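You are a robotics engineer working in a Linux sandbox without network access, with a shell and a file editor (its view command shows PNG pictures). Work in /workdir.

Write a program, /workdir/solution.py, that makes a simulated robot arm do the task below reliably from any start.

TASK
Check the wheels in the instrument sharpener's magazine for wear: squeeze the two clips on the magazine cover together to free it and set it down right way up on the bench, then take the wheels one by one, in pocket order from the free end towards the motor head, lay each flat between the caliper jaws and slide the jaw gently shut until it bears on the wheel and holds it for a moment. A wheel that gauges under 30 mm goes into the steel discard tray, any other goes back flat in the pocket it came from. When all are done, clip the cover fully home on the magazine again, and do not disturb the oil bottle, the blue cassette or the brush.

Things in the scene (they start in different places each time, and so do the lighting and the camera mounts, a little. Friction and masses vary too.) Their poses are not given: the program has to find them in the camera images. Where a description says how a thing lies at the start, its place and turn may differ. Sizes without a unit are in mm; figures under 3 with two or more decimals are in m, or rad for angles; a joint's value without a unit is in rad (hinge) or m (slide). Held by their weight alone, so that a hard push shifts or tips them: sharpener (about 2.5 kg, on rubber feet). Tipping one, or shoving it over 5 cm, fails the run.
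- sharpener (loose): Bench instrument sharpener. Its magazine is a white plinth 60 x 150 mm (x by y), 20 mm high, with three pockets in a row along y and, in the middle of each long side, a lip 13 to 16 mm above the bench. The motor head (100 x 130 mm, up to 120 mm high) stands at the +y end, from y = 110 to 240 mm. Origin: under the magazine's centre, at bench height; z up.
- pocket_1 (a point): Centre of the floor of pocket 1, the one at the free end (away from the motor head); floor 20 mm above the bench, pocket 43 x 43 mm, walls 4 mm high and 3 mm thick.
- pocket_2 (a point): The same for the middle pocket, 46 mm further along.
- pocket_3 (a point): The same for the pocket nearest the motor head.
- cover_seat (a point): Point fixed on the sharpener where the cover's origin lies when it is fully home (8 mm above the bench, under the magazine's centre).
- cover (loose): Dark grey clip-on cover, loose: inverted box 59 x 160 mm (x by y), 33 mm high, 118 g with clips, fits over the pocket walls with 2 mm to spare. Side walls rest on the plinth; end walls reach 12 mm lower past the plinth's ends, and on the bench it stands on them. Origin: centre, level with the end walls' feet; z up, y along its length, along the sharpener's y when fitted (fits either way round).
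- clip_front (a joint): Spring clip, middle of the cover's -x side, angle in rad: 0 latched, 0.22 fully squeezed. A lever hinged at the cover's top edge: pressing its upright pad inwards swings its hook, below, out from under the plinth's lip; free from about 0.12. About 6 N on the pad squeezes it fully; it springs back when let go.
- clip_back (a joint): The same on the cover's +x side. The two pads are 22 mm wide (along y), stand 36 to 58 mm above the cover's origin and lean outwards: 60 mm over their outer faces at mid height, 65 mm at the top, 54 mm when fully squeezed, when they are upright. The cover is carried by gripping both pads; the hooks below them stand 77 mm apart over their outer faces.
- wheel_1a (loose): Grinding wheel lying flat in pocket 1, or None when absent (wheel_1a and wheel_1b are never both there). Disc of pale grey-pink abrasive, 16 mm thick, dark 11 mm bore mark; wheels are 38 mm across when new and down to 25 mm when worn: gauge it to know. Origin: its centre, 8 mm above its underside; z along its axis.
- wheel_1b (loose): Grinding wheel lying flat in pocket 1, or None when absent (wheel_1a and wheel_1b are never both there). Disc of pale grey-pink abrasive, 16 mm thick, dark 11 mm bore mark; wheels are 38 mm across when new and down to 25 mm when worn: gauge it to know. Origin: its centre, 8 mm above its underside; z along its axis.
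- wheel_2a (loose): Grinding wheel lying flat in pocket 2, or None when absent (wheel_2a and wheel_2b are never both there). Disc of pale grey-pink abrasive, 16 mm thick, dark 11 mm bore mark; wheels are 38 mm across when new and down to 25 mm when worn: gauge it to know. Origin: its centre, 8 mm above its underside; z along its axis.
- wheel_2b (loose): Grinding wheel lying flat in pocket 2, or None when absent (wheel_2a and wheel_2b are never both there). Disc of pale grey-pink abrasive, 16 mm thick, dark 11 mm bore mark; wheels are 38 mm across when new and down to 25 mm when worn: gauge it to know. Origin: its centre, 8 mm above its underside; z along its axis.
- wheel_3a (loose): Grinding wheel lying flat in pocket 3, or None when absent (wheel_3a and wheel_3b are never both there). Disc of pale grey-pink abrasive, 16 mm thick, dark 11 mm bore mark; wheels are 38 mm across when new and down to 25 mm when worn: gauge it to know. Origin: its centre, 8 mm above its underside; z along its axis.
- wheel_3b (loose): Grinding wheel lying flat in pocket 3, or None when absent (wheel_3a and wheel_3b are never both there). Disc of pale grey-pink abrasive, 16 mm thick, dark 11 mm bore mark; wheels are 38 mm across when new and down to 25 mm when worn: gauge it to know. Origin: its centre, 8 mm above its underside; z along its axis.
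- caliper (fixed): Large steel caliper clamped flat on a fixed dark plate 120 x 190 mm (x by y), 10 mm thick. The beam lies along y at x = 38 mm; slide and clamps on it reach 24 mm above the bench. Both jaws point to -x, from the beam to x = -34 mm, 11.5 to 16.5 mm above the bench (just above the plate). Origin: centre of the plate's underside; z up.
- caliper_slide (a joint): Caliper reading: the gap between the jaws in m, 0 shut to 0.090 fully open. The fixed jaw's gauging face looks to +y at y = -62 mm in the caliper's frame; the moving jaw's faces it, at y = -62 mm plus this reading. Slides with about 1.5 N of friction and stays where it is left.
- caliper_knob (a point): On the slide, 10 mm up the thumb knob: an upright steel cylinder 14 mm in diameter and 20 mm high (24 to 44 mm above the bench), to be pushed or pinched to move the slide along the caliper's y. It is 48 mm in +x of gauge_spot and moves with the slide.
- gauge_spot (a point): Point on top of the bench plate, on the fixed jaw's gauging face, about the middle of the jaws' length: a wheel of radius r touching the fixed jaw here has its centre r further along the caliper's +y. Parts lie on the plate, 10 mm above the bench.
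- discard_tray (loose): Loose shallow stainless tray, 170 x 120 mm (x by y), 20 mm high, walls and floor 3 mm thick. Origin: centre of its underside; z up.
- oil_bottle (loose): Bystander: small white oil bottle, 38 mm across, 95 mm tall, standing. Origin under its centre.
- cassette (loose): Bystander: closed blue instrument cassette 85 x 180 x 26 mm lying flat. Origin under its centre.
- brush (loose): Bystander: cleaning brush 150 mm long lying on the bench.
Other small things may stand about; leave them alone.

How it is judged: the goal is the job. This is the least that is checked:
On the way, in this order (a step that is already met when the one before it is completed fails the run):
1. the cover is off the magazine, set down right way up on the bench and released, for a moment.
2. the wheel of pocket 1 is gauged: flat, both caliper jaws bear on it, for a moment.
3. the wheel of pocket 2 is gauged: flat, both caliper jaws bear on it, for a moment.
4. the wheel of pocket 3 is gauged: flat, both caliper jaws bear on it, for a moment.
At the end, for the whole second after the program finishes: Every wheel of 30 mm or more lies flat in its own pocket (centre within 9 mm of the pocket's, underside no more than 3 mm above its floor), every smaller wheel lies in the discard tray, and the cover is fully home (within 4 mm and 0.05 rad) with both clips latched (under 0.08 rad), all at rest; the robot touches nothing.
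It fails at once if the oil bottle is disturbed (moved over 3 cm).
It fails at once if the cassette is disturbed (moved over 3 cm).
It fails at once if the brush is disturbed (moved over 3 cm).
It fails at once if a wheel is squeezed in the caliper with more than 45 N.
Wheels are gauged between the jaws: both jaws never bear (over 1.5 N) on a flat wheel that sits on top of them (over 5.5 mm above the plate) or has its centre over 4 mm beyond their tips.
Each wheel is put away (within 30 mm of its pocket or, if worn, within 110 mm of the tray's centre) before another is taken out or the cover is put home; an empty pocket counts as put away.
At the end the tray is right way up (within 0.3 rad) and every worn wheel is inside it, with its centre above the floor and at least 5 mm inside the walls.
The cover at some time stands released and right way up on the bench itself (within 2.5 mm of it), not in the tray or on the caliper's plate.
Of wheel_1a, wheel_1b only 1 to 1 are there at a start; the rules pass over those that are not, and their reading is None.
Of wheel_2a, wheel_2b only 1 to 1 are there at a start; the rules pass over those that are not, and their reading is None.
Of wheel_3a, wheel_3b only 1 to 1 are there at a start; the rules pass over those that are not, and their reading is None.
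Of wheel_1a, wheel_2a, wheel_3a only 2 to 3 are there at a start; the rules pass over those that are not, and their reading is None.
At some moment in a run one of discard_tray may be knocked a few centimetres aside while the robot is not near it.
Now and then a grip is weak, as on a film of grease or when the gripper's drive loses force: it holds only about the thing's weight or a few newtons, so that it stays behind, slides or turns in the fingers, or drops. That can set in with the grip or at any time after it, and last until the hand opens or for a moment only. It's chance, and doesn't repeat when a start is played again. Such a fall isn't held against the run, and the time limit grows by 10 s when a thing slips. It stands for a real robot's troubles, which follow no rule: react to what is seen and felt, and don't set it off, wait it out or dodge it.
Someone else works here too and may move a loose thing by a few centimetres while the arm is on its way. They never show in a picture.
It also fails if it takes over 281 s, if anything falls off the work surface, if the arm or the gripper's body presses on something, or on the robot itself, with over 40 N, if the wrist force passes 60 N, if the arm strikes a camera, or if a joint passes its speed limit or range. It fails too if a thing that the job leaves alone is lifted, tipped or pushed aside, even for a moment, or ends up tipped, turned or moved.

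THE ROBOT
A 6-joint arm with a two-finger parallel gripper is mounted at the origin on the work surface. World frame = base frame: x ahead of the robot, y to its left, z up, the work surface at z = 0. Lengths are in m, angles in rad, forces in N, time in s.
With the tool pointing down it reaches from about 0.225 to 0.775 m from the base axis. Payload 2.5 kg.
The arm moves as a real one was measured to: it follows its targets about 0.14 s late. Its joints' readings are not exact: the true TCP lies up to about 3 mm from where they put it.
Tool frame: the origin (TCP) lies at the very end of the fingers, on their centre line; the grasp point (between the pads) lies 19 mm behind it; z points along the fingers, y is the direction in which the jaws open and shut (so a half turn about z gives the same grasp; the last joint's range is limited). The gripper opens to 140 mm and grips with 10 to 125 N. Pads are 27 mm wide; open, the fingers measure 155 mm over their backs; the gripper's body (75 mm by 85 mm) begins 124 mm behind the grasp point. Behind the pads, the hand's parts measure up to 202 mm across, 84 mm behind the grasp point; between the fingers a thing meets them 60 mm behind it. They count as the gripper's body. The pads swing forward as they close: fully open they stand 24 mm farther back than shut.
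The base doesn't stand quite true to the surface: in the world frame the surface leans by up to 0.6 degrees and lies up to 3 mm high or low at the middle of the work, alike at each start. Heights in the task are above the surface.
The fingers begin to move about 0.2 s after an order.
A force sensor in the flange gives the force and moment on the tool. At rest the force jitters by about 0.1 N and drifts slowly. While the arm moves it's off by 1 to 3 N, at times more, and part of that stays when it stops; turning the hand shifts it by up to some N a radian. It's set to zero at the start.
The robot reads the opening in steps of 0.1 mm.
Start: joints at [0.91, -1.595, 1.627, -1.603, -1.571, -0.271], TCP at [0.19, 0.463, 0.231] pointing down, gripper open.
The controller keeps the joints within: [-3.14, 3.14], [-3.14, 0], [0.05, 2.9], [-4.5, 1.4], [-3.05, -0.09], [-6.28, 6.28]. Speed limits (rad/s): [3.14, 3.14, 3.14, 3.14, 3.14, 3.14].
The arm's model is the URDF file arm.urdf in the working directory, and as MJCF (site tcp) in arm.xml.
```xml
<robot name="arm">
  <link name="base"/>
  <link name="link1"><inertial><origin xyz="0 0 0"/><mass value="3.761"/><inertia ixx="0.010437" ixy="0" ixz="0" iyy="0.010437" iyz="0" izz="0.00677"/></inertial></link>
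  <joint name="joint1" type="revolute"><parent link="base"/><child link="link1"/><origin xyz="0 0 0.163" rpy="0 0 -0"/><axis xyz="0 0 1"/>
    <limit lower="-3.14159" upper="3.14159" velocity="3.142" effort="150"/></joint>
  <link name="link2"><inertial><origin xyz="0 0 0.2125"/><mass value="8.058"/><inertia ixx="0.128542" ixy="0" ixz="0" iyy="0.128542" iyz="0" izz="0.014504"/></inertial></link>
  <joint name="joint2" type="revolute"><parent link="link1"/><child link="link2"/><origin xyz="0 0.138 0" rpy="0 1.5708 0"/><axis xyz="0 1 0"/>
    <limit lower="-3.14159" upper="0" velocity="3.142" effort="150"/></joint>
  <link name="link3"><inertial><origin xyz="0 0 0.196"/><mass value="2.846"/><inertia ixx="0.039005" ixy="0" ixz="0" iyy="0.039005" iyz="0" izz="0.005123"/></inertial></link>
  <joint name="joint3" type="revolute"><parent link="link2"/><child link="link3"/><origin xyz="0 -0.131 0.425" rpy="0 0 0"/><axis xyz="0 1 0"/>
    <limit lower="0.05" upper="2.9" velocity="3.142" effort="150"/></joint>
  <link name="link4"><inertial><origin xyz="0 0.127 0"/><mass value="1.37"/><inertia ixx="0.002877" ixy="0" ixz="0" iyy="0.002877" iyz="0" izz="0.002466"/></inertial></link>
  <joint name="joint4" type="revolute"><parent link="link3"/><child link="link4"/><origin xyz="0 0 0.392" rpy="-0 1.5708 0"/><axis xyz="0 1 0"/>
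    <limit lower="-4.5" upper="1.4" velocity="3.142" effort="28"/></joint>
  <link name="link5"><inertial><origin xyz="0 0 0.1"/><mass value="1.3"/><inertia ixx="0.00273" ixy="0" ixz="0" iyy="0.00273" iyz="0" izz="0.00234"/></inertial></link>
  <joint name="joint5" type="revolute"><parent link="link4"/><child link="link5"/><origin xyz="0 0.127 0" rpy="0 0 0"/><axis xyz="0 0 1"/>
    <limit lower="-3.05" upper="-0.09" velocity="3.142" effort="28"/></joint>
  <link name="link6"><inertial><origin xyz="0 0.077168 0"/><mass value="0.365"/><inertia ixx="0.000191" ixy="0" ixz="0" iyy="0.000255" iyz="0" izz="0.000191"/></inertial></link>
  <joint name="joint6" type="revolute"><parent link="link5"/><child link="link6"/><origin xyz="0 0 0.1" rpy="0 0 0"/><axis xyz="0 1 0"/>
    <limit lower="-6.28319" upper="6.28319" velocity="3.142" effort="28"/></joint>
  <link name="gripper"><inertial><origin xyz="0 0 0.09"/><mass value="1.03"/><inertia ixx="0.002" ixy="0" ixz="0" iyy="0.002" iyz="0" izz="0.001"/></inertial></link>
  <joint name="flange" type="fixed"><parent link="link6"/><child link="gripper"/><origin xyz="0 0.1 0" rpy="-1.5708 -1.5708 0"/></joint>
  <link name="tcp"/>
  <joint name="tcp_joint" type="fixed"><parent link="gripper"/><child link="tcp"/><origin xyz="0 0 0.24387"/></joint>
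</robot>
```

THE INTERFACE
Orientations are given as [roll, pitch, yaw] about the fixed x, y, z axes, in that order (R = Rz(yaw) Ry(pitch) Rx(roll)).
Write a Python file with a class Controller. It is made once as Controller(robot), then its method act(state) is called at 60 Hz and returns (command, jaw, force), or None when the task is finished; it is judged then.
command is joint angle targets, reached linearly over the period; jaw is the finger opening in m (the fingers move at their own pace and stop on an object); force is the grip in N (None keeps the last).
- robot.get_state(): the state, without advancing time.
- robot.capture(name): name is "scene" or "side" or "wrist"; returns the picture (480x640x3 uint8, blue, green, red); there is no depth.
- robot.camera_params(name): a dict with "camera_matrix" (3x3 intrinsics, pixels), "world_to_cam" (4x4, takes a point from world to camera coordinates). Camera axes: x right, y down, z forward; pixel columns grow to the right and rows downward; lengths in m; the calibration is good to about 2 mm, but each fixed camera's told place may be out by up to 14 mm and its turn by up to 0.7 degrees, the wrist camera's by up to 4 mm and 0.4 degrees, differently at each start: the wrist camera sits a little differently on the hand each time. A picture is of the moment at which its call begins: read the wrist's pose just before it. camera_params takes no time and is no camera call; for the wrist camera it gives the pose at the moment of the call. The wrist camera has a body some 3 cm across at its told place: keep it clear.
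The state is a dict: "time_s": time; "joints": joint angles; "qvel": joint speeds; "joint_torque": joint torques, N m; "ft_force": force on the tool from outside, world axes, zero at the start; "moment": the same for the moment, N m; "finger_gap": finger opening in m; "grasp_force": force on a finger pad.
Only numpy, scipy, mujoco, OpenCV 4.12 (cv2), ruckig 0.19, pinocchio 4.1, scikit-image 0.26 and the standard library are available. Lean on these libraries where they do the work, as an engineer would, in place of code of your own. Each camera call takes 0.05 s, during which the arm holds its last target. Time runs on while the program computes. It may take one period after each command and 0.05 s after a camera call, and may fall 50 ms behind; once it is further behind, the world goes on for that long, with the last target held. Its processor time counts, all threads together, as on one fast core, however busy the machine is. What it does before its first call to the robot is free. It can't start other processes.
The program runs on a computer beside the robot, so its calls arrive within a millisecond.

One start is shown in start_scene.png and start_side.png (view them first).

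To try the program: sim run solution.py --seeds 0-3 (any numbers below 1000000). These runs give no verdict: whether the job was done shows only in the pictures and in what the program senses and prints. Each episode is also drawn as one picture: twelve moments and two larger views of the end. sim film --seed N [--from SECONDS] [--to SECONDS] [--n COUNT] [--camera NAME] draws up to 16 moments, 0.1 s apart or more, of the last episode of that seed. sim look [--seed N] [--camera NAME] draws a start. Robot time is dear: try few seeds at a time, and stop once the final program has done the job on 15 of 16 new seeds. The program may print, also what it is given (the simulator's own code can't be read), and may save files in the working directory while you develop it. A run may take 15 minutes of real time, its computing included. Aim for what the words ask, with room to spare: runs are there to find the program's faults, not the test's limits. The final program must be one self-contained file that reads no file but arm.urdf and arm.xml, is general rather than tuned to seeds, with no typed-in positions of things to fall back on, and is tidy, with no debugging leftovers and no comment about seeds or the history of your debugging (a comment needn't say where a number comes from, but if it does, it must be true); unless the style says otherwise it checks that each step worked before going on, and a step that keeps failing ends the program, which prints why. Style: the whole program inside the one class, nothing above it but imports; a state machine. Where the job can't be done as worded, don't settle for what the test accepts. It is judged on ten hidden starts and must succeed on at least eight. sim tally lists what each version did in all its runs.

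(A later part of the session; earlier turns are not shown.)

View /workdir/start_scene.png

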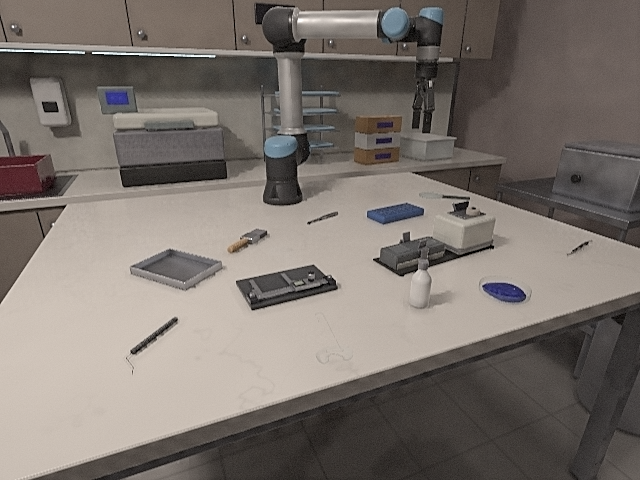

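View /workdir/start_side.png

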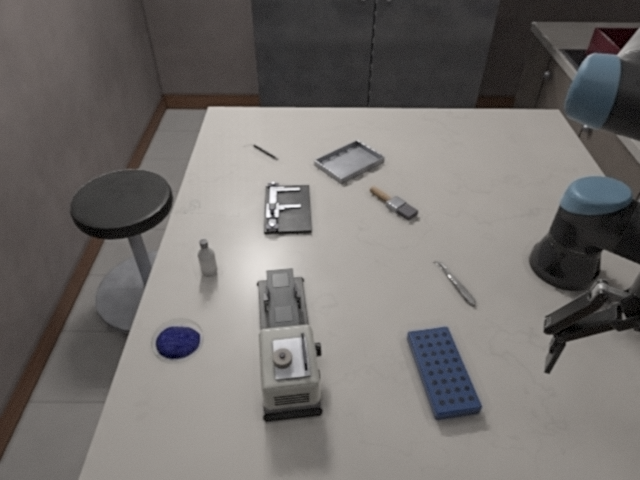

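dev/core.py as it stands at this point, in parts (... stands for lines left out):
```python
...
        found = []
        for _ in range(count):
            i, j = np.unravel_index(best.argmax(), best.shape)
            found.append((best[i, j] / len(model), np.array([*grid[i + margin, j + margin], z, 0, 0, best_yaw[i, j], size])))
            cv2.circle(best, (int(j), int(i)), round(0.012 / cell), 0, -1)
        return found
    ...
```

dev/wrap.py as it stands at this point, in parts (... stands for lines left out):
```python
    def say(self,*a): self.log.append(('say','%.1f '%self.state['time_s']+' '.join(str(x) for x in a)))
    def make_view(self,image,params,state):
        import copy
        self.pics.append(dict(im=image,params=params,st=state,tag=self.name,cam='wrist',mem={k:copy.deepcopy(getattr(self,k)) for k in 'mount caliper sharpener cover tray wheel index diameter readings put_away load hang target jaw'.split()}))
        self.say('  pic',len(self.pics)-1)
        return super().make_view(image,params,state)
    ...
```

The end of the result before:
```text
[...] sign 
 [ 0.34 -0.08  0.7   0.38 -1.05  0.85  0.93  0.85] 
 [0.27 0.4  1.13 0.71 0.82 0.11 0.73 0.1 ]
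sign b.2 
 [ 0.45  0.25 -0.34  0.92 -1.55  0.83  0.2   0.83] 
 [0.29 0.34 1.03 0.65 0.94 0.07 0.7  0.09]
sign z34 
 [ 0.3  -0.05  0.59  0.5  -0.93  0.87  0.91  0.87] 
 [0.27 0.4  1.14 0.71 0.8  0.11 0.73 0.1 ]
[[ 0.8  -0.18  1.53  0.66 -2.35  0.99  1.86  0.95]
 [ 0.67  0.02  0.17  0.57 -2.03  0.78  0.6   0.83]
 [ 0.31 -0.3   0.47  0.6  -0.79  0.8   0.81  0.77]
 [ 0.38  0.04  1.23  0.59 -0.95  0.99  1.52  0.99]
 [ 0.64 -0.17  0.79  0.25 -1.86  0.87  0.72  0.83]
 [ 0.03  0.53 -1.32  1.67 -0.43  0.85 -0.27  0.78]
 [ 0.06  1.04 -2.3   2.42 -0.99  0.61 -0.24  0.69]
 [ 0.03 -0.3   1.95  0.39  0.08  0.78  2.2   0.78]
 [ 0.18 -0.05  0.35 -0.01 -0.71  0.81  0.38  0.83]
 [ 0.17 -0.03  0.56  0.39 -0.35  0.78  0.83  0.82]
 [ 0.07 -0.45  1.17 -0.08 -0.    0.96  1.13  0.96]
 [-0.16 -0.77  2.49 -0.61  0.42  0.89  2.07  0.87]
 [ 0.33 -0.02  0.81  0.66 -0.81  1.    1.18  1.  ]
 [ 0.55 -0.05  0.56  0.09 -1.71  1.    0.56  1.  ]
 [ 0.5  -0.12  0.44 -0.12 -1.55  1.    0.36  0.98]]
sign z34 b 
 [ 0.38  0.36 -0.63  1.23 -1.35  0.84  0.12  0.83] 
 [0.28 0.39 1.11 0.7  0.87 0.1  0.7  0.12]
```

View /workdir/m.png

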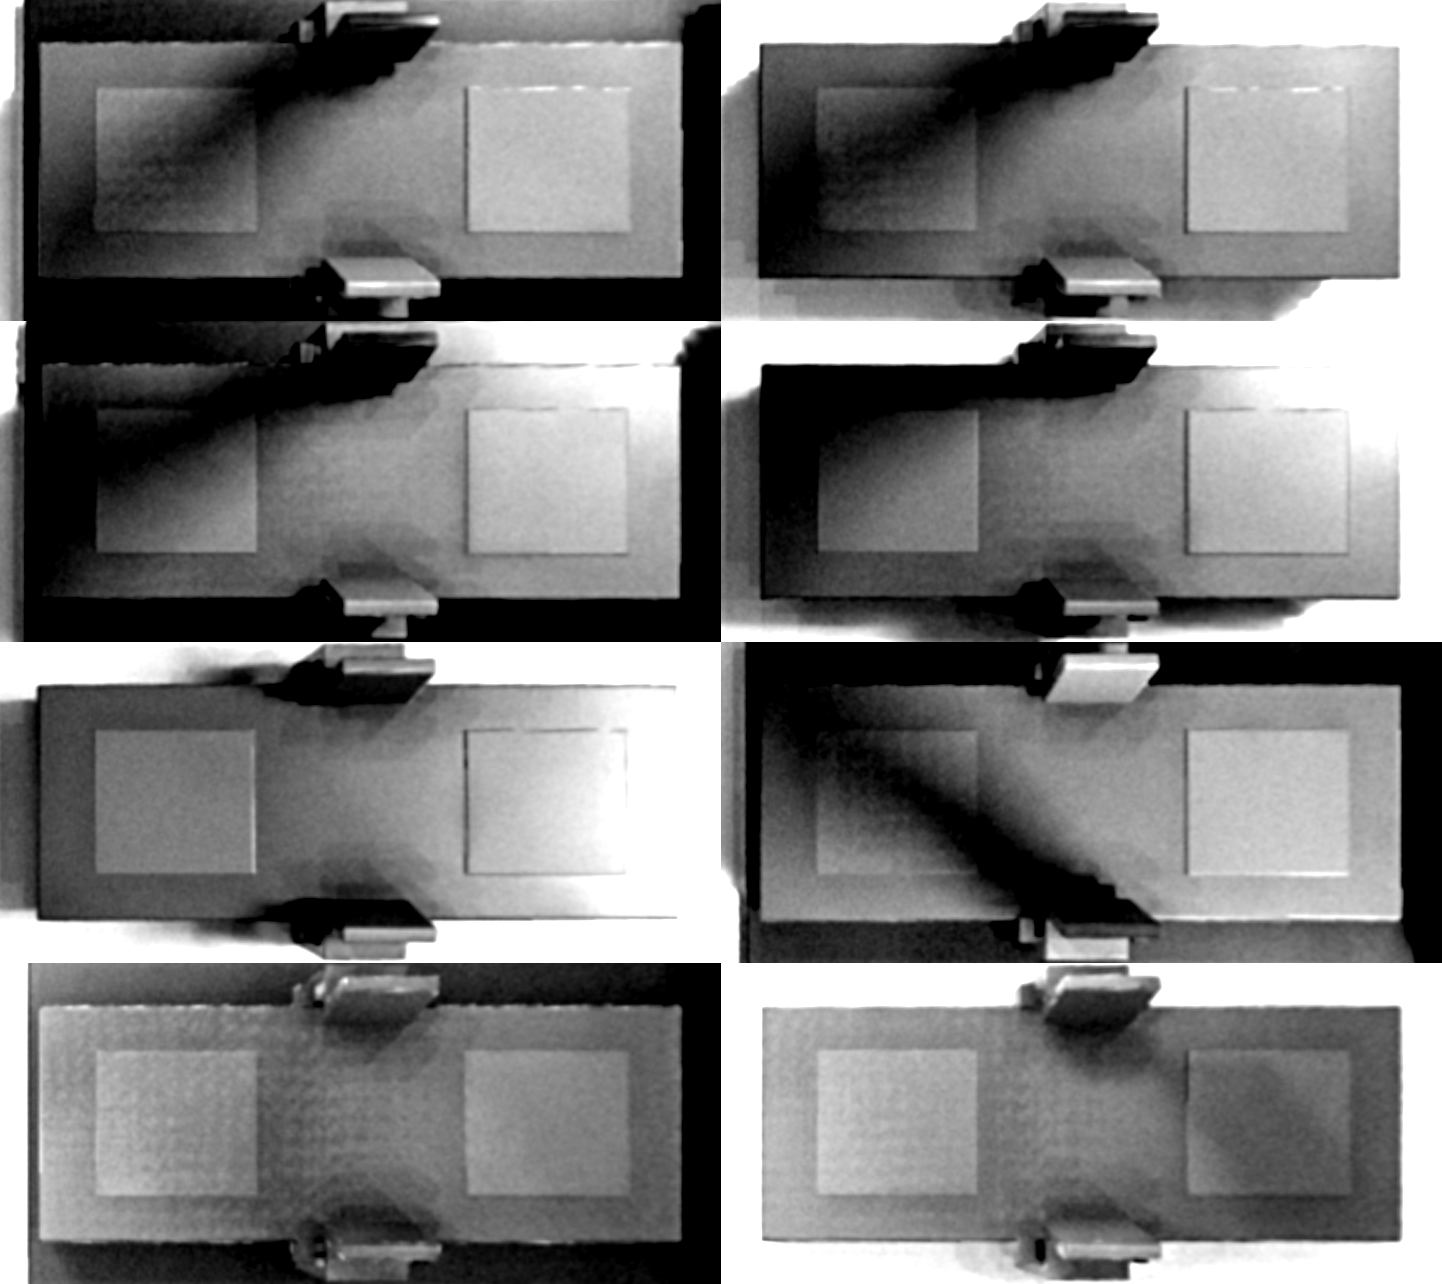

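```bash
cd /workdir; python3 - <<'E'
import re
s=open('solution.py').read()
def rep(a,b):
    global s
    assert s.count(a)==1,(s.count(a),a)
    s=s.replace(a,b)
def method(name,new):
    global s
    m=re.search(r'    def '+name+r'\(.*?(?=\n    def |\n    @|\n    # -----|\Z)',s,re.S); assert m,name
    s=s[:m.start()]+new.strip('\n')+'\n'+s[m.end():] if new.strip() else s[:m.start()]+s[m.end()+1:]
rep('"""Gauges the sharpener\'s three wheels','"""Gauges the sharpener\'s wheels')
rep("FLAT = (0.01, 0.01, 0.0005, 0, 0, 0.05, 0)","FLAT = (0.01, 0.01, 0, 0, 0, 0.05, 0)")
rep("0.038, -0.022, 0.031","0.038, -0.0197, 0.031")
rep("(31, 45, s - 29, s - 15, 44)","(31, 45, s - 27, s - 13, 44)")
rep('''        self.edges = self.clutter = None
        self.index = 0  # pocket of the wheel being dealt with
        self.diameter = None
''','''        self.overview = self.edges = self.clutter = None
        self.stock = None  # the pockets that held a wheel when the cover came off
        self.index = self.diameter = None  # pocket and gripped width of the wheel being dealt with
        self.wheel_tint = None
''')
rep('''        self.cover = self.shifted(self.sharpener, (0, 0, self.SEAT))
        self.map_bench(views)
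''','''        self.cover = self.seat()
        self.overview = views
        self.map_bench()
''')
rep('''        self.sharpener = self.on_bench(self.sharpener, self.sharpener[5])
        self.cover = self.shifted(self.sharpener, (0, 0, self.SEAT))
        self.tray = self.on_bench(self.tray, self.tray[5])
''','''        for name in ("sharpener", "tray"):
            pose = getattr(self, name)
            setattr(self, name, self.fit(self.models[name], self.overview, self.on_bench(pose, pose[5])).pose)
        self.cover = self.seat()
        self.map_bench()
''')
method('open_caliper','''
    def open_caliper(self):
        yield from self.look_at_caliper("open_caliper")
        yield from self.straddle_knob("open_caliper")
        yield from self.open_jaws("open_caliper")
        return "grip_cover"
''')
rep('''            yield from self.travel(self.over(self.cover, (0, 0.012, 0.07), self.ACROSS), jaw=self.COVER_OPENING)
            fit = self.track(self.models["cover"], self.look(), self.cover, (0.01, 0.01, 0.002, 0, 0, 0.05, 0))
            self.check(fit.quality > 0.55, "the cover is not where it was", "find_cover")
            moved = np.linalg.norm(fit.pose[:2] - self.cover[:2])
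            self.cover = fit.pose
            if moved < 0.008:
                break
        if not self.readings and self.cover_is_home(0.008):
            self.sharpener = self.shifted(self.cover, (0, 0, -self.SEAT))

''','''            before = self.cover
            view = yield from self.look_at_cover("the cover is not as it was")
            if np.linalg.norm(self.cover[:2] - before[:2]) < 0.008:
                break
        if self.stock is None:
            self.follow("sharpener", "base", view)

''')
rep('''        return "fit_cover" if len(self.put_away) == len(self.POCKETS) else "park_cover"''','''        return "park_cover" if self.stock is None else "fit_cover"''')
method('park_cover','''
    def park_cover(self):
        """Stand the cover on a free patch of the bench."""
        spot = self.free_spot()
        self.check(spot is not None, "no free place for the cover", "park_cover")
        yield from self.travel(self.over(spot, (0, 0, self.hang + 0.025), self.ACROSS))
        held = self.cover_in_hand(self.look())
        goal = self.carrying(held.pose, spot) if held.quality > 0.5 else self.over(spot, (0, 0, self.hang), self.ACROSS)
        yield from self.move(self.raised(goal, 0.008), 0.05)
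        yield from self.settle()
        yield from self.touch(self.raised(goal, -0.008), 0.01)
        self.cover = spot
        yield from self.release(self.COVER_OPENING)
        yield from self.look_at_cover("the cover does not stand on the bench")
        return "check_magazine"
''')
method('fit_cover','''
    def fit_cover(self):
        """Lower the cover over the pockets until it rests on the plinth, feeling about if it catches, and let go."""
        yield from self.travel(self.over(self.sharpener, (0, 0, self.hang + 0.048), self.ACROSS))
        view = self.look()
        self.check(not self.follow("sharpener", "base", view), "the sharpener has moved", "fit_cover")
        held = self.cover_in_hand(view)
        self.check(held.quality > 0.5 and not held.askew and self.clips_squeezed(),
                   "the cover has slipped in the fingers", "park_cover")
        goal = self.carrying(held.pose, self.seat())
        yield from self.move(self.raised(goal, 0.034))
        yield from self.move(self.raised(goal, 0.019), 0.05)
        for x, y in ((0, 0), (0.0016, 0), (-0.0016, 0), (0, 0.0016), (0, -0.0016), (0, 0)):
            yield from self.move(self.shifted(goal, (x, y, self.target[2] - goal[2]))[:6])
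            yield from self.settle()
            yield from self.touch(self.shifted(goal, (x, y, -0.004))[:6], 0.01, 6)
            if self.tcp[2] - goal[2] < 0.0025:
                break
            yield from self.move(self.raised(self.target, 0.0015))
        self.cover = self.seat()
        yield from self.release(0.072)
        return "check_cover"
''')
method('check_cover','''
    def check_cover(self):
        """Latched clips stand fully out, so both press on fingers that just touch their tips."""
        self.jaw = 0.0615
        yield from self.wait(0.6)
        springs = self.state["grasp_force"]
        yield from self.release(self.COVER_OPENING)
        view = yield from self.look_at_cover("the cover does not sit on the magazine")
        self.follow("sharpener", "base", view)
        ends = [(0, -0.08, 0), (0, 0.08, 0)]
        offset = np.abs(self.place(self.cover, ends) - self.place(self.seat(), ends)).max()
        self.check(offset < 0.003, "the cover is not fully home", "find_cover")
        self.check(springs > 1.4, "a clip has not latched", "find_cover")
        yield from self.move(self.raised(self.target, 0.08))
        yield from self.settle()
        return "done"
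''')
method('find_cover','''
    def find_cover(self):
        """Look for a cover that has been dropped or moved; it may lie askew on something."""
        model = self.models["cover"]
        views = yield from self.stereo(self.cover)
        guesses = [guess for height in (0, 0.014, 0.028) for _, guess in self.search(
            model, views, self.cover, 0.13, self.on_bench(self.cover, 0)[2] + height,
            self.sharpener[5] + np.arange(-np.pi / 2, np.pi / 2, 0.05))]
        fits = [self.fit(model, views, guess, (0.01, 0.01, 0.01, 0.2, 0.1, 0.05, 0), (12, 8, 4, 2)) for guess in guesses]
        fits = [fit for fit in fits if fit.quality > 0.45 and np.abs(fit.pose[3:5]).max() < 0.5]
        self.check(fits, "no upright cover in sight", "find_cover")
        self.cover = max(fits, key=lambda fit: fit.quality).pose
        for height in (0, self.SEAT):
            level = self.on_bench(self.cover, self.cover[5], height)
            if not self.askew(self.cover, level, 0.002):
                self.cover = level
        return "grip_cover"
''')
method('next_job','''
    def check_magazine(self):
        """Fix the open magazine's place. At first take stock of it; later see that the good wheels are in it."""
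        yield from self.travel(self.over(self.sharpener, (0, 0.03, 0.075), self.ACROSS), jaw=self.COVER_OPENING)
        view = self.look()
        fit = self.track(self.models["magazine"], view, self.sharpener)
        self.check(fit.quality > 0.6, "cannot make out the magazine", "check_magazine")
        self.sharpener = fit.pose
        seen = {index: self.wheel_near(view, self.pocket(index), 0.012) for index in range(len(self.POCKETS))}
        if self.stock is None:
            faces = [self.colour(view, wheel, 9) for wheel in seen.values() if wheel is not None]
            self.check(faces, "no wheel to be seen in the magazine", "check_magazine")
            self.wheel_tint = self.tint(np.mean(faces, axis=0))
            self.stock = [index for index, wheel in seen.items()
                          if wheel is not None or self.wheel_coloured(self.colour(view, self.pocket(index), 9))]
            print("wheels in pockets", [index + 1 for index in self.stock])
        for index in sorted(self.put_away):
            if not self.is_worn(index) and (seen[index] is None or not self.in_pocket(seen[index], index)):
                self.put_away.remove(index)
                raise self.Setback(f"wheel {index + 1} is out of place", self.next_wheel())
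        return self.next_wheel() or "grip_cover"

    def next_wheel(self):
        """Turn to the first wheel not yet put away; returns the state that takes it, if there is one."""
        self.index = next((index for index in self.stock if index not in self.put_away), None)
        self.diameter = None
        self.wheel = None if self.index is None else self.pocket(self.index)
        return None if self.index is None else "grip_wheel"
''')
# the older check_magazine further down
i=s.index('    def check_magazine(self):\n        """Before the cover'); j=s.index('    def find_wheel'); s=s[:i]+s[j:]
s=s.replace('''        self.put_away.add(self.index)
        return self.next_job()''','''        self.put_away.add(self.index)
        return self.next_wheel() or "check_magazine"''')
rep('''        view = yield from self.straddle_knob("gauge")
        self.check(self.wheel_between_jaws(view, 0.0005), "the wheel is not between the jaws", "grip_wheel")
''','''        view = yield from self.look_at_caliper("gauge")
        self.check(self.wheel_between_jaws(view, -0.001), "the wheel is not between the jaws", "find_wheel")
        yield from self.straddle_knob("gauge")
''')
rep("self.knob(bears + 0.003), 0.015, 7)","self.knob(bears + 0.002), 0.015, 8)")
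rep("self.knob(bears - 0.006), 0.004, 7)","self.knob(bears - 0.006), 0.004, 8)")
rep('''        fit = self.track(self.models["magazine"], self.look(), self.sharpener)
        if fit.quality > 0.7 and np.linalg.norm(fit.pose[:2] - self.sharpener[:2]) > 0.002:
            self.sharpener = fit.pose
''','''        self.follow("sharpener", "magazine", self.look())
''')
method('find_wheel','''
    def find_wheel(self):
        """Look for a wheel that has been dropped or moved: nearby first, then over the whole bench."""
        for goal in [self.viewpoint(self.wheel)] + [np.r_[point, 0, 0, 0] for point in self.SURVEY]:
            yield from self.travel(goal, jaw=0.14)
            view = self.look()
            self.follow("sharpener", "magazine", view)
            self.follow("tray", "tray", view)
            centre, half = view.camera[:2, 3], 0.8 * view.camera[2, 3]
            flat = self.wheels(view, centre, half, self.caliper[2] + 0.008, count=60)
            patches = [patch for patch in self.patches(view, centre, half, self.caliper[2] + 0.02)
                       if all(np.linalg.norm(patch[:2] - wheel[:2]) > 0.018 for wheel in flat)]
            stray = self.stray(view, flat + patches)
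            if stray is not None:
                break
        self.check(stray is not None, f"wheel {self.index + 1} is nowhere to be seen", "find_wheel")
        self.check(0.25 < np.linalg.norm(stray[:2]) < 0.77, "the wheel is out of reach", "find_wheel")
        self.wheel = self.on_bench(stray, self.sharpener[5])
        self.check(any(stray is wheel for wheel in flat), "the wheel stands on its rim", "topple_wheel")

        views = yield from self.stereo(self.wheel)
        seen = self.wheel_near(views[0], self.shifted(self.wheel, (0, 0, 0.012)), 0.016)
        self.check(seen is not None, "lost sight of the wheel", "find_wheel")
        fit = self.fit(self.models["bore"], views, seen, (0.01, 0.01, 0.02, 0, 0, 0, 0), (12, 6, 3, 3))
        self.check(self.is_wheel(views[1], fit.pose), "cannot place the wheel", "find_wheel")
        self.wheel = fit.pose
        return "grip_wheel"

    def topple_wheel(self):
        """Tip a wheel that stands on its rim onto its face, pushing near its top and upwards, as it swings."""
        radius = (self.diameter or self.WORN_BELOW) / 2
        yield from self.travel(self.viewpoint(self.wheel, back=0.08), jaw=0.14)
        support = self.relief(self.wheel[None, :2], with_wheel=False)[0]
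        found = self.patches(self.look(), self.wheel, 0.045, support + radius)
        self.check(found, "lost sight of the wheel", "find_wheel")
        patch = min(found, key=lambda pose: np.linalg.norm(pose[:2] - self.wheel[:2]))
        self.wheel = np.r_[patch[:2], support + 2 * radius - self.WHEEL_HEIGHT, self.wheel[3:]]
        options = []
        for yaw in patch[5] + np.array([0, np.pi]):
            frame = np.r_[patch[:2], support, 0, 0, yaw, 0]
            start = self.over(frame, (-0.0195, 0, 1.35 * radius), self.ACROSS)
            xy, heights = self.hand_points([start], 0.0, 0.002)
            start[2] = max(start[2], np.max(self.relief(xy, with_wheel=False) - heights) + 0.002)
            landing = self.place(frame, [(x, y, 0) for x in (0.012, 0.022, 0.032) for y in (-0.008, 0.008)])[:, :2]
            crowding = np.mean(self.relief(landing, with_wheel=False)) + 0.02 * np.mean(self.cluttered(landing))
            options.append((3 * start[2] + crowding, start))
        start = min(options, key=lambda option: option[0])[1]
        yield from self.travel(np.r_[start[:2], support + 2 * radius + 0.010, start[3:]], jaw=0.0)
        for goal in (start, self.shifted(start, (0, 0.012, 0.007))[:6], self.shifted(start, (0, 0.028, 0.007))[:6]):
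            blocked = yield from self.touch(goal, 0.02, 6)
            self.check(not blocked, "the wheel does not tip over", "find_wheel")
        return "find_wheel"
''')
method('straddle_knob','''
    def look_at_cover(self, complaint):
        """Update the cover's place from above; it must still lie at the height and tilt expected."""
        yield from self.travel(self.over(self.cover, (0, 0.012, 0.07), self.ACROSS), jaw=self.COVER_OPENING)
        view = self.look()
        fit = self.cover_fit(self.models["cover"], view, self.track(self.models["cover"], view, self.cover))
        self.check(fit.quality > 0.5 and not fit.askew, complaint, "find_cover")
        self.cover = fit.pose
        return view

    def look_at_caliper(self, state):
        yield from self.travel(self.raised(self.knob(self.caliper[6]), 0.023), jaw=self.KNOB_OPENING)
        view = self.look()
        self.check(self.read_caliper(view), "cannot read the caliper", state)
        return view

    def straddle_knob(self, state):
        yield from self.move(self.raised(self.knob(self.caliper[6]), 0.017))
        yield from self.settle()
        blocked = yield from self.touch(self.knob(self.caliper[6]), 0.022, 7)
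        self.check(not blocked, "the fingers met something beside the knob", state)
''')
rep("yield from self.travel(self.viewpoint(pose, side), jaw=0.14)","yield from self.travel(self.viewpoint(pose, side=side), jaw=0.14)")
method('cover_is_home','''
    def seat(self):
        return self.shifted(self.sharpener, (0, 0, self.SEAT))

    def askew(self, pose, expected, tolerance):
        """Whether a pose is higher, lower or more tilted than expected, by more than a picture may be wrong."""
        return abs(self.local(expected, pose[:3])[2]) > tolerance or np.abs(pose[3:5] - expected[3:5]).max() > 0.05

    def full_pockets(self):
        """The pockets that hold a wheel other than the current one."""
        stock = range(len(self.POCKETS)) if self.stock is None else self.stock
        return [self.pocket(i) for i in stock if i != self.index and not (i in self.put_away and self.is_worn(i))]
''')
method('viewpoint','''
    def viewpoint(self, pose, back=0.045, side=0.0):
        """A hand pose from which the camera sees the surroundings of a thing."""
        reach = np.clip(np.linalg.norm(pose[:2]) - back, 0.27, 0.70)
        return self.over(np.r_[0, 0, 0, 0, 0, np.arctan2(pose[1], pose[0])], (reach, side, 0.16), 0)
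''')
rep("wheels = [self.pocket(i) for i in range(len(self.POCKETS)) if i != self.index or self.wheel is None]","wheels = self.full_pockets()")
rep("def map_bench(self, views):","def map_bench(self):")
rep('''        for view in views:
            shade =''','''        for view in self.overview:
            shade =''')
rep("0.04 if pose is self.sharpener else 0.02)","0.025 if pose is self.caliper else 0.04)")
method('free_spot','''
    def free_spot(self):
        """A place for the held cover with room around it, near the magazine and on a low route from it."""
        grid = self.grid(self.MAP_CENTRE, self.MAP_HALF, self.MAP_CELL)
        taken = self.edges.copy()
        for pose, box in self.boxes():
            taken |= self.inside(pose, box, grid, 0.05 if pose is self.tray else 0.0)
        room = (ndimage.distance_transform_edt(~taken) * self.MAP_CELL).astype(np.float32)
        reach = np.linalg.norm(grid, axis=2)
        distance = np.linalg.norm(grid - self.sharpener[:2], axis=2)
        options = []
        for turn in np.radians([0, -15, 15, -30, 30, -50, 50, -70, 70, 90]):
            yaw = self.sharpener[5] + turn
            outline = self.inside(np.r_[0, 0, 0, 0, 0, yaw], (-46, 46, -80, 80), self.grid((0, 0), 0.096, self.MAP_CELL))
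            margin = cv2.erode(room, outline.astype(np.uint8))
            merit = np.minimum(margin, 0.028) - 0.08 * distance - 0.005 * abs(turn)
            merit[(margin < 0.012) | (reach < 0.33) | (reach > 0.70)] = -np.inf
            cell = np.unravel_index(merit.argmax(), merit.shape)
            spot = self.on_bench(grid[cell], yaw)
            goal = self.over(spot, (0, 0, self.hang), self.ACROSS)
            xy, heights = self.hand_points([goal], self.COVER_OPENING, 0.005)
            if np.isfinite(merit[cell]) and np.max(self.relief(xy) - heights) < goal[2] + 0.005:
                options.append((merit[cell] - 0.2 * self.route(goal, self.jaw)[0], spot))
        return max(options, key=lambda option: option[0])[1] if options else None

    def clearing_height(self, start, goal, opening):
        """The lowest TCP height at which the hand and its load pass safely from start to goal."""
        count = 2 + int(np.linalg.norm(goal[:2] - start[:2]) / 0.02 + abs(goal[5] - start[5]) / 0.15)
        xy, heights = self.hand_points(np.linspace(start, goal, count), opening, 0.008)
        top = np.maximum(self.relief(xy), np.where(self.cluttered(xy), self.UNKNOWN_HEIGHT, self.LEAST_HEIGHT))
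        return np.max(top - heights) + 0.010

    def route(self, goal, opening):
        """The height to cross at, and a waypoint if a detour lets a load stay lower, where a drop does less harm."""
        level, way = self.clearing_height(self.target, goal, opening), (goal - self.target)[:2]
        options = [(level, level, [])]
        if self.load and level > self.hang + 0.07 and np.linalg.norm(way) > 0.05:
            for offset in (-0.09, -0.045, 0.045, 0.09):
                via = (self.target + goal) / 2 + np.r_[-way[1], way[0], 0, 0, 0, 0] * offset / np.linalg.norm(way)
                if 0.3 < np.linalg.norm(via[:2]) < 0.73:
                    level = max(self.clearing_height(self.target, via, opening), self.clearing_height(via, goal, opening))
                    options.append((level + 0.01 + 0.1 * abs(offset), level, [via]))
        return min(options, key=lambda option: option[0])[1:]
''')
rep("    UNKNOWN_HEIGHT = 0.10\n","    UNKNOWN_HEIGHT, LEAST_HEIGHT = 0.10, 0.028  # heights assumed for clutter and for bench that looks bare\n")
method('cover_in_hand','''
    def cover_fit(self, model, view, level):
        """Set a level fit of the cover against tilted and lifted ones; the result says if it lies askew."""
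        guesses = [(1, self.shifted(level.pose, (0, 0, rise)) + [0, 0, 0, tip, 0, 0, 0])
                   for rise, tip in ((0, 0), (-0.007, 0), (0.007, 0), (0, -0.12), (0, 0.12))]
        free = self.best_fit(model, [view], guesses, (0.003, 0.003, 0.004, 0.05, 0.02, 0.01, 0))
        free.askew, level.askew = True, False
        return free if free.quality > level.quality + 0.03 and self.askew(free.pose, level.pose, 0.004) else level

    def cover_in_hand(self, view):
        guess = np.r_[self.over(self.target, (0, 0, -self.hang), -self.ACROSS), 0]
        level = self.fit(self.models["held"], [view], guess, (0.002, 0.002, 0, 0, 0, 0.003, 0))
        return self.cover_fit(self.models["held"], view, level)
''')
method('refresh','''
    def follow(self, name, model, view):
        """Take note if a loose thing in sight has been moved; returns whether it has."""
        pose = getattr(self, name)
        if not self.sample(view.clear, self.project(view, pose[None, None, :3]), cv2.INTER_NEAREST).any():
            return False
        fit = self.track(self.models[model], view, pose)
        moved = fit.quality > 0.65 and np.linalg.norm(fit.pose[:2] - pose[:2]) > 0.002
        if moved:
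            setattr(self, name, fit.pose)
        return moved
''')
method('wheels','''
    def wheels(self, view, centre, half, z, count=6):
        """Wheels lying more or less flat at about height z, found by their bore marks."""
        model = self.models["bore"]
        fits = [self.fit(model, [view], guess, (0.003, 0.003, 0, 0, 0, 0, 0), (4, 3))
                for score, guess in self.search(model, [view], centre, half, z, [0], cell=0.0012, count=count) if score > 0.4]
        return [fit.pose for fit in fits if self.is_wheel(view, fit.pose)]
''')
rep("found.append((best[i, j], np.array(","found.append((best[i, j] / len(model), np.array(")
method('colour','''
    def is_wheel(self, view, pose):
        bore, face = self.colour(view, pose, 2.5), self.colour(view, pose, 9)
        return bore.mean() < 0.85 * face.mean() and (self.wheel_tint is None or self.wheel_coloured(face))

    def colour(self, view, pose, radius):
        """The colour on a ring (radius in mm) about the bore of a wheel."""
        ring = self.place(pose, self.circle(radius, 17, 0, 32)[:, :3])
        return np.mean(self.sample(view.image, self.project(view, ring)[None])[0], axis=0)

    @staticmethod
    def tint(colour):
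        return np.diff(np.log(colour + 1.0), axis=-1)

    def wheel_coloured(self, colour):
        return np.linalg.norm(self.tint(colour) - self.wheel_tint) < 0.02

    def patches(self, view, centre, half, z):
        """Patches of a wheel's colour and size, as poses whose yaw is that of their short side."""
        grid = self.grid(centre, half, 0.001)
        colour, clear = self.rectify(view, cv2.GaussianBlur(view.image.astype(np.float32), (0, 0), 1.3), grid, z)
        bench = np.median(self.tint(view.image[view.clear > 0][::20]), axis=0)
        tolerance = np.clip(0.5 * np.linalg.norm(bench - self.wheel_tint), 0.006, 0.02)
        mask = (np.linalg.norm(self.tint(colour) - self.wheel_tint, axis=2) < tolerance) & (colour[..., 1] > 45) & (clear > 0)
        mask = ndimage.binary_opening(ndimage.binary_closing(mask), np.ones((5, 5)))
        found = []
        for contour in cv2.findContours(mask.astype(np.uint8), cv2.RETR_EXTERNAL, cv2.CHAIN_APPROX_NONE)[0]:
            cells = contour[:, 0]
            middle, sides, angle = cv2.minAreaRect((1000 * grid[cells[:, 1], cells[:, 0]]).astype(np.float32))
            if 10 < min(sides) and 18 < max(sides) < 50 and cv2.contourArea(contour) > 0.6 * np.prod(sides):
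                found.append(np.r_[np.divide(middle, 1000), z, 0, 0, np.radians(angle + 90 * (sides[0] > sides[1])), 0])
        return found
''')
method('stray_wheels','''
    def stray(self, view, sightings):
        """The sighting nearest the current wheel's last place that is not some other wheel."""
        spindle = self.project(view, self.place(self.sharpener, (0.012, 0.185, 0.105)))
        sightings = [pose for pose in sightings if np.linalg.norm(self.project(view, pose[:3]) - spindle) > 45
                     and all(np.linalg.norm(pose[:2] - pocket[:2]) > 0.018 for pocket in self.full_pockets())]
        outside = [pose for pose in sightings if not self.in_tray(pose)]
        if len(sightings) - len(outside) <= self.discarded():
            sightings = outside
        return min(sightings, key=lambda pose: np.linalg.norm(pose[:2] - self.wheel[:2]), default=None)
''')
rep("plinth = rectangle(-30, 30, -75, 75, 20, -1, foot=6)","plinth = rectangle(-30.2, 30.2, -75.3, 75.3, 20, -1, foot=6)  # white looks a little larger than it is")
rep("lid = rectangle(-29.5, 29.5, -80, 80, 33, 0)","lid = rectangle(-29.5, 29.5, -80.2, 80.2, 33, 0)")
rep("view.clear[3:-3, 3:-3] = 1","view.clear[3:-22, 3:-3] = 1")
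method('travel','''
    def travel(self, goal, jaw=None):
        """Go to a hand pose, crossing no higher than is needed to clear what lies on the way."""
        jaw, speed = self.jaw if jaw is None else jaw, 0.22 if self.load else 0.35
        level, waypoints = self.route(goal, max(jaw, self.state["finger_gap"]))
        if np.linalg.norm((goal - self.target)[[0, 1, 5]] * (1, 1, 0.1)) < 0.003 and jaw == self.jaw:
            level = 0.0
        if self.target[2] < level - 0.002:
            yield from self.move(np.r_[self.target[:2], level, self.target[3:]])
        self.jaw = jaw
        for waypoint in waypoints + ([goal] if goal[2] < level - 0.002 else []):
            self.check_load()
            yield from self.move(np.r_[waypoint[:2], level, waypoint[3:]], speed)
        self.check_load()
        yield from self.move(goal, speed)
        yield from self.settle()
''')
open('solution.py','w').write(s)
w=open('dev/wrap.py').read().replace("index diameter","index stock wheel_tint diameter"); open('dev/wrap.py','w').write(w)
E
cat > dev/t9.py <<'E'
from off import *
for k in range(5):
    P=run(k)['pics']; i0=[i for i,p in enumerate(P) if p['tag']=='grip_wheel'][0]
    c,v=at(k,i0); W=[c.wheel_near(v,c.pocket(j),.012) for j in range(3)]; print('RUN',k,[w is not None for w in W])
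    tint=c.tint(np.mean([c.colour(v,w,9) for w in W if w is not None],axis=0)); print(tint,[np.linalg.norm(c.tint(c.colour(v,c.pocket(j),9))-tint).round(3) for j in range(3)], 'bench',np.median(c.tint(v.image[v.clear>0][::20]),axis=0))
    for i,p in enumerate(P):
        if p['tag'] not in('grip_wheel','gauge','return_wheel','check_tray','find_wheel') : continue
        c,v=at(k,i); c.wheel_tint=tint
        if p['tag']=='find_wheel':
            if i%3: continue
            t=time.time(); ce,h=v.camera[:2,3],.8*v.camera[2,3]; flat=c.wheels(v,ce,h,.008,60); pa=c.patches(v,ce,h,.02)
            print(' ',i,'flat',[f[:2].round(3).tolist() for f in flat],'patch',[f[[0,1,5]].round(3).tolist() for f in pa],'%.2f'%(time.time()-t))
        elif c.load is None and c.wheel is not None:
            sc,g=c.search(c.models['bore'],[v],c.wheel,.02,c.wheel[2],[0],cell=.0012,count=1)[0]; f=c.fit(c.models['bore'],[v],g,(.003,.003,0,0,0,0,0),(4,3))
            print('   ',i,p['tag'],'%.2f ratio %.2f tint %.3f'%(sc,c.colour(v,f.pose,2.5).mean()/c.colour(v,f.pose,9).mean(),np.linalg.norm(c.tint(c.colour(v,f.pose,9))-tint)))
E
python3 dev/t9.py
```

```text
RUN 0 [True, True, False]
[0.0319 0.0227] [np.float64(0.003), np.float64(0.004), np.float64(0.002)] bench [ 0.0359 -0.006 ]
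    12 grip_wheel 0.75 ratio 0.53 tint 0.002
    13 gauge 0.78 ratio 0.45 tint 0.002
    14 gauge 0.77 ratio 0.46 tint 0.002
    15 gauge 0.80 ratio 0.46 tint 0.002
    16 grip_wheel 0.76 ratio 0.55 tint 0.003
    19 check_tray 0.78 ratio 0.41 tint 0.004
    20 grip_wheel 0.73 ratio 0.56 tint 0.002
  21 flat [[0.546, 0.039], [0.559, 0.086], [0.606, 0.275]] patch [[0.605, 0.271, 1.464], [0.559, 0.086, 0.464], [0.545, 0.038, 1.571]] 0.40
    24 grip_wheel 0.74 ratio 0.55 tint 0.002
    25 gauge 0.76 ratio 0.46 tint 0.001
    26 gauge 0.77 ratio 0.46 tint 0.001
    27 gauge 0.80 ratio 0.47 tint 0.001
    28 grip_wheel 0.77 ratio 0.55 tint 0.002
    30 return_wheel 0.73 ratio 0.56 tint 0.001
    31 grip_wheel 0.74 ratio 0.55 tint 0.001
  33 flat [[0.548, 0.039], [0.558, 0.086], [0.603, 0.271]] patch [[0.601, 0.272, 3.142], [0.558, 0.086, 0.695], [0.548, 0.038, 1.571]] 0.23
    35 grip_wheel 0.76 ratio 0.56 tint 0.001
    36 gauge 0.76 ratio 0.46 tint 0.002
    37 gauge 0.78 ratio 0.46 tint 0.002
    38 gauge 0.78 ratio 0.46 tint 0.002
    39 grip_wheel 0.77 ratio 0.55 tint 0.001
    41 return_wheel 0.72 ratio 0.57 tint 0.001
RUN 1 [False, True, False]
[0.0354 0.021 ] [np.float64(0.034), np.float64(0.0), np.float64(0.002)] bench [0.0139 0.    ]
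    15 grip_wheel 0.32 ratio 0.70 tint 0.033
  18 flat [[0.633, 0.159], [0.627, 0.11], [0.659, 0.346], [0.44, -0.105]] patch [[0.66, 0.347, 3.142], [0.632, 0.158, 3.142], [0.628, 0.11, 0.785]] 1.88
  21 flat [[0.626, 0.109], [0.632, 0.159]] patch [[0.632, 0.159, 3.142], [0.627, 0.109, 0.785]] 0.22
  24 flat [] patch [] 0.18
  27 flat [[0.632, 0.154], [0.627, 0.104], [0.661, 0.295]] patch [[0.662, 0.295, 1.571], [0.632, 0.154, 0.675], [0.627, 0.105, 3.142]] 1.15
  30 flat [[0.435, -0.108]] patch [] 0.20
  33 flat [] patch [] 0.19
  36 flat [[0.632, 0.154], [0.627, 0.104], [0.661, 0.295]] patch [[0.662, 0.295, 1.571], [0.633, 0.153, 0.785], [0.627, 0.105, 3.142]] 1.16
RUN 2 [True, True, False]
[0.0219 0.0127] [np.float64(0.006), np.float64(0.004), np.float64(0.019)] bench [0.0059 0.018 ]
    15 grip_wheel 0.76 ratio 0.58 tint 0.005
    16 gauge 0.81 ratio 0.43 tint 0.013
    17 grip_wheel 0.78 ratio 0.52 tint 0.008
    18 gauge 0.77 ratio 0.42 tint 0.012
    19 gauge 0.80 ratio 0.42 tint 0.013
    20 gauge 0.82 ratio 0.40 tint 0.014
    21 grip_wheel 0.77 ratio 0.51 tint 0.008
  24 flat [[0.513, -0.178]] patch [] 0.25
  27 flat [] patch [] 0.14
  30 flat [] patch [] 0.14
  33 flat [[0.617, 0.049], [0.625, 0.096], [0.666, 0.27]] patch [[0.626, 0.096, 3.142], [0.616, 0.049, 3.142]] 0.76
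  36 flat [[0.514, -0.177]] patch [] 0.13
  39 flat [] patch [] 0.12
RUN 3 [True, True, False]
[0.032  0.0247] [np.float64(0.002), np.float64(0.002), np.float64(0.002)] bench [ 0.     -0.0092]
    15 grip_wheel 0.76 ratio 0.48 tint 0.001
  18 flat [[0.491, -0.087], [0.641, 0.16]] patch [[0.636, 0.157, 3.142], [0.491, -0.088, 3.142]] 0.44
    19 grip_wheel 0.80 ratio 0.48 tint 0.001
    20 gauge 0.77 ratio 0.42 tint 0.004
    21 gauge 0.78 ratio 0.46 tint 0.005
    22 gauge 0.80 ratio 0.43 tint 0.003
    23 grip_wheel 0.78 ratio 0.48 tint 0.001
  24 flat [[0.636, 0.204], [0.535, -0.049], [0.638, 0.158]] patch [[0.636, 0.204, 3.142], [0.637, 0.157, 3.142], [0.535, -0.048, 2.356]] 0.19
    27 grip_wheel 0.79 ratio 0.47 tint 0.002
    29 return_wheel 0.75 ratio 0.49 tint 0.001
    30 grip_wheel 0.80 ratio 0.45 tint 0.001
  33 flat [[0.561, 0.073], [0.643, 0.105], [0.637, 0.201]] patch [[0.637, 0.201, 3.142], [0.643, 0.105, 1.571], [0.56, 0.071, 3.142]] 0.25
    34 grip_wheel 0.73 ratio 0.41 tint 0.003
  36 flat [[0.561, 0.072], [0.642, 0.108], [0.637, 0.204]] patch [[0.637, 0.203, 3.142], [0.642, 0.108, 2.356], [0.561, 0.07, 3.142]] 0.18
    38 grip_wheel 0.71 ratio 0.41 tint 0.004
  39 flat [[0.561, 0.073], [0.643, 0.107], [0.637, 0.203]] patch [[0.637, 0.202, 3.142], [0.643, 0.106, 2.356], [0.56, 0.071, 3.142]] 0.18
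    42 grip_wheel 0.73 ratio 0.41 tint 0.004
  45 flat [[0.561, 0.073], [0.643, 0.105], [0.637, 0.201]] patch [[0.637, 0.201, 3.142], [0.642, 0.105, 1.571], [0.56, 0.071, 3.142]] 0.18
    46 grip_wheel 0.74 ratio 0.41 tint 0.003
  48 flat [[0.642, 0.108], [0.561, 0.072], [0.637, 0.204]] patch [[0.637, 0.204, 3.142], [0.642, 0.108, 2.356], [0.561, 0.07, 3.142]] 0.23
    50 grip_wheel 0.73 ratio 0.41 tint 0.004
RUN 4 [True, False, False]
[0.028  0.0236] [np.float64(0.0), np.float64(0.034), np.float64(0.002)] bench [ 0.0248 -0.0116]
    15 grip_wheel 0.80 ratio 0.47 tint 0.001
  18 flat [[0.609, 0.278], [0.582, 0.116]] patch [[0.609, 0.277, 3.142], [0.581, 0.116, 1.571]] 0.52
    19 grip_wheel 0.76 ratio 0.49 tint 0.001
    20 gauge 0.77 ratio 0.51 tint 0.004
    21 gauge 0.79 ratio 0.52 tint 0.004
    22 gauge 0.79 ratio 0.52 tint 0.005
    23 grip_wheel 0.76 ratio 0.48 tint 0.003
  24 flat [[0.533, -0.224]] patch [[0.533, -0.223, 1.571]] 0.15
    27 grip_wheel 0.72 ratio 0.52 tint 0.004
    29 check_tray 0.77 ratio 0.47 tint 0.004
    30 grip_wheel 0.27 ratio 0.83 tint 0.023
  33 flat [[0.608, 0.279]] patch [[0.608, 0.279, 3.142]] 0.94
  36 flat [] patch [] 0.12
  39 flat [[0.608, 0.279]] patch [[0.608, 0.28, 3.142]] 0.99
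  42 flat [[0.608, 0.275]] patch [[0.608, 0.276, 1.571]] 0.21
  45 flat [[0.609, 0.275]] patch [[0.608, 0.275, 3.142]] 0.24
  48 flat [] patch [] 0.16
  51 flat [[0.609, 0.274], [0.65, 0.433]] patch [[0.65, 0.433, 1.571], [0.609, 0.275, 3.142]] 0.75
  54 flat [[0.387, -0.155]] patch [] 0.13
```

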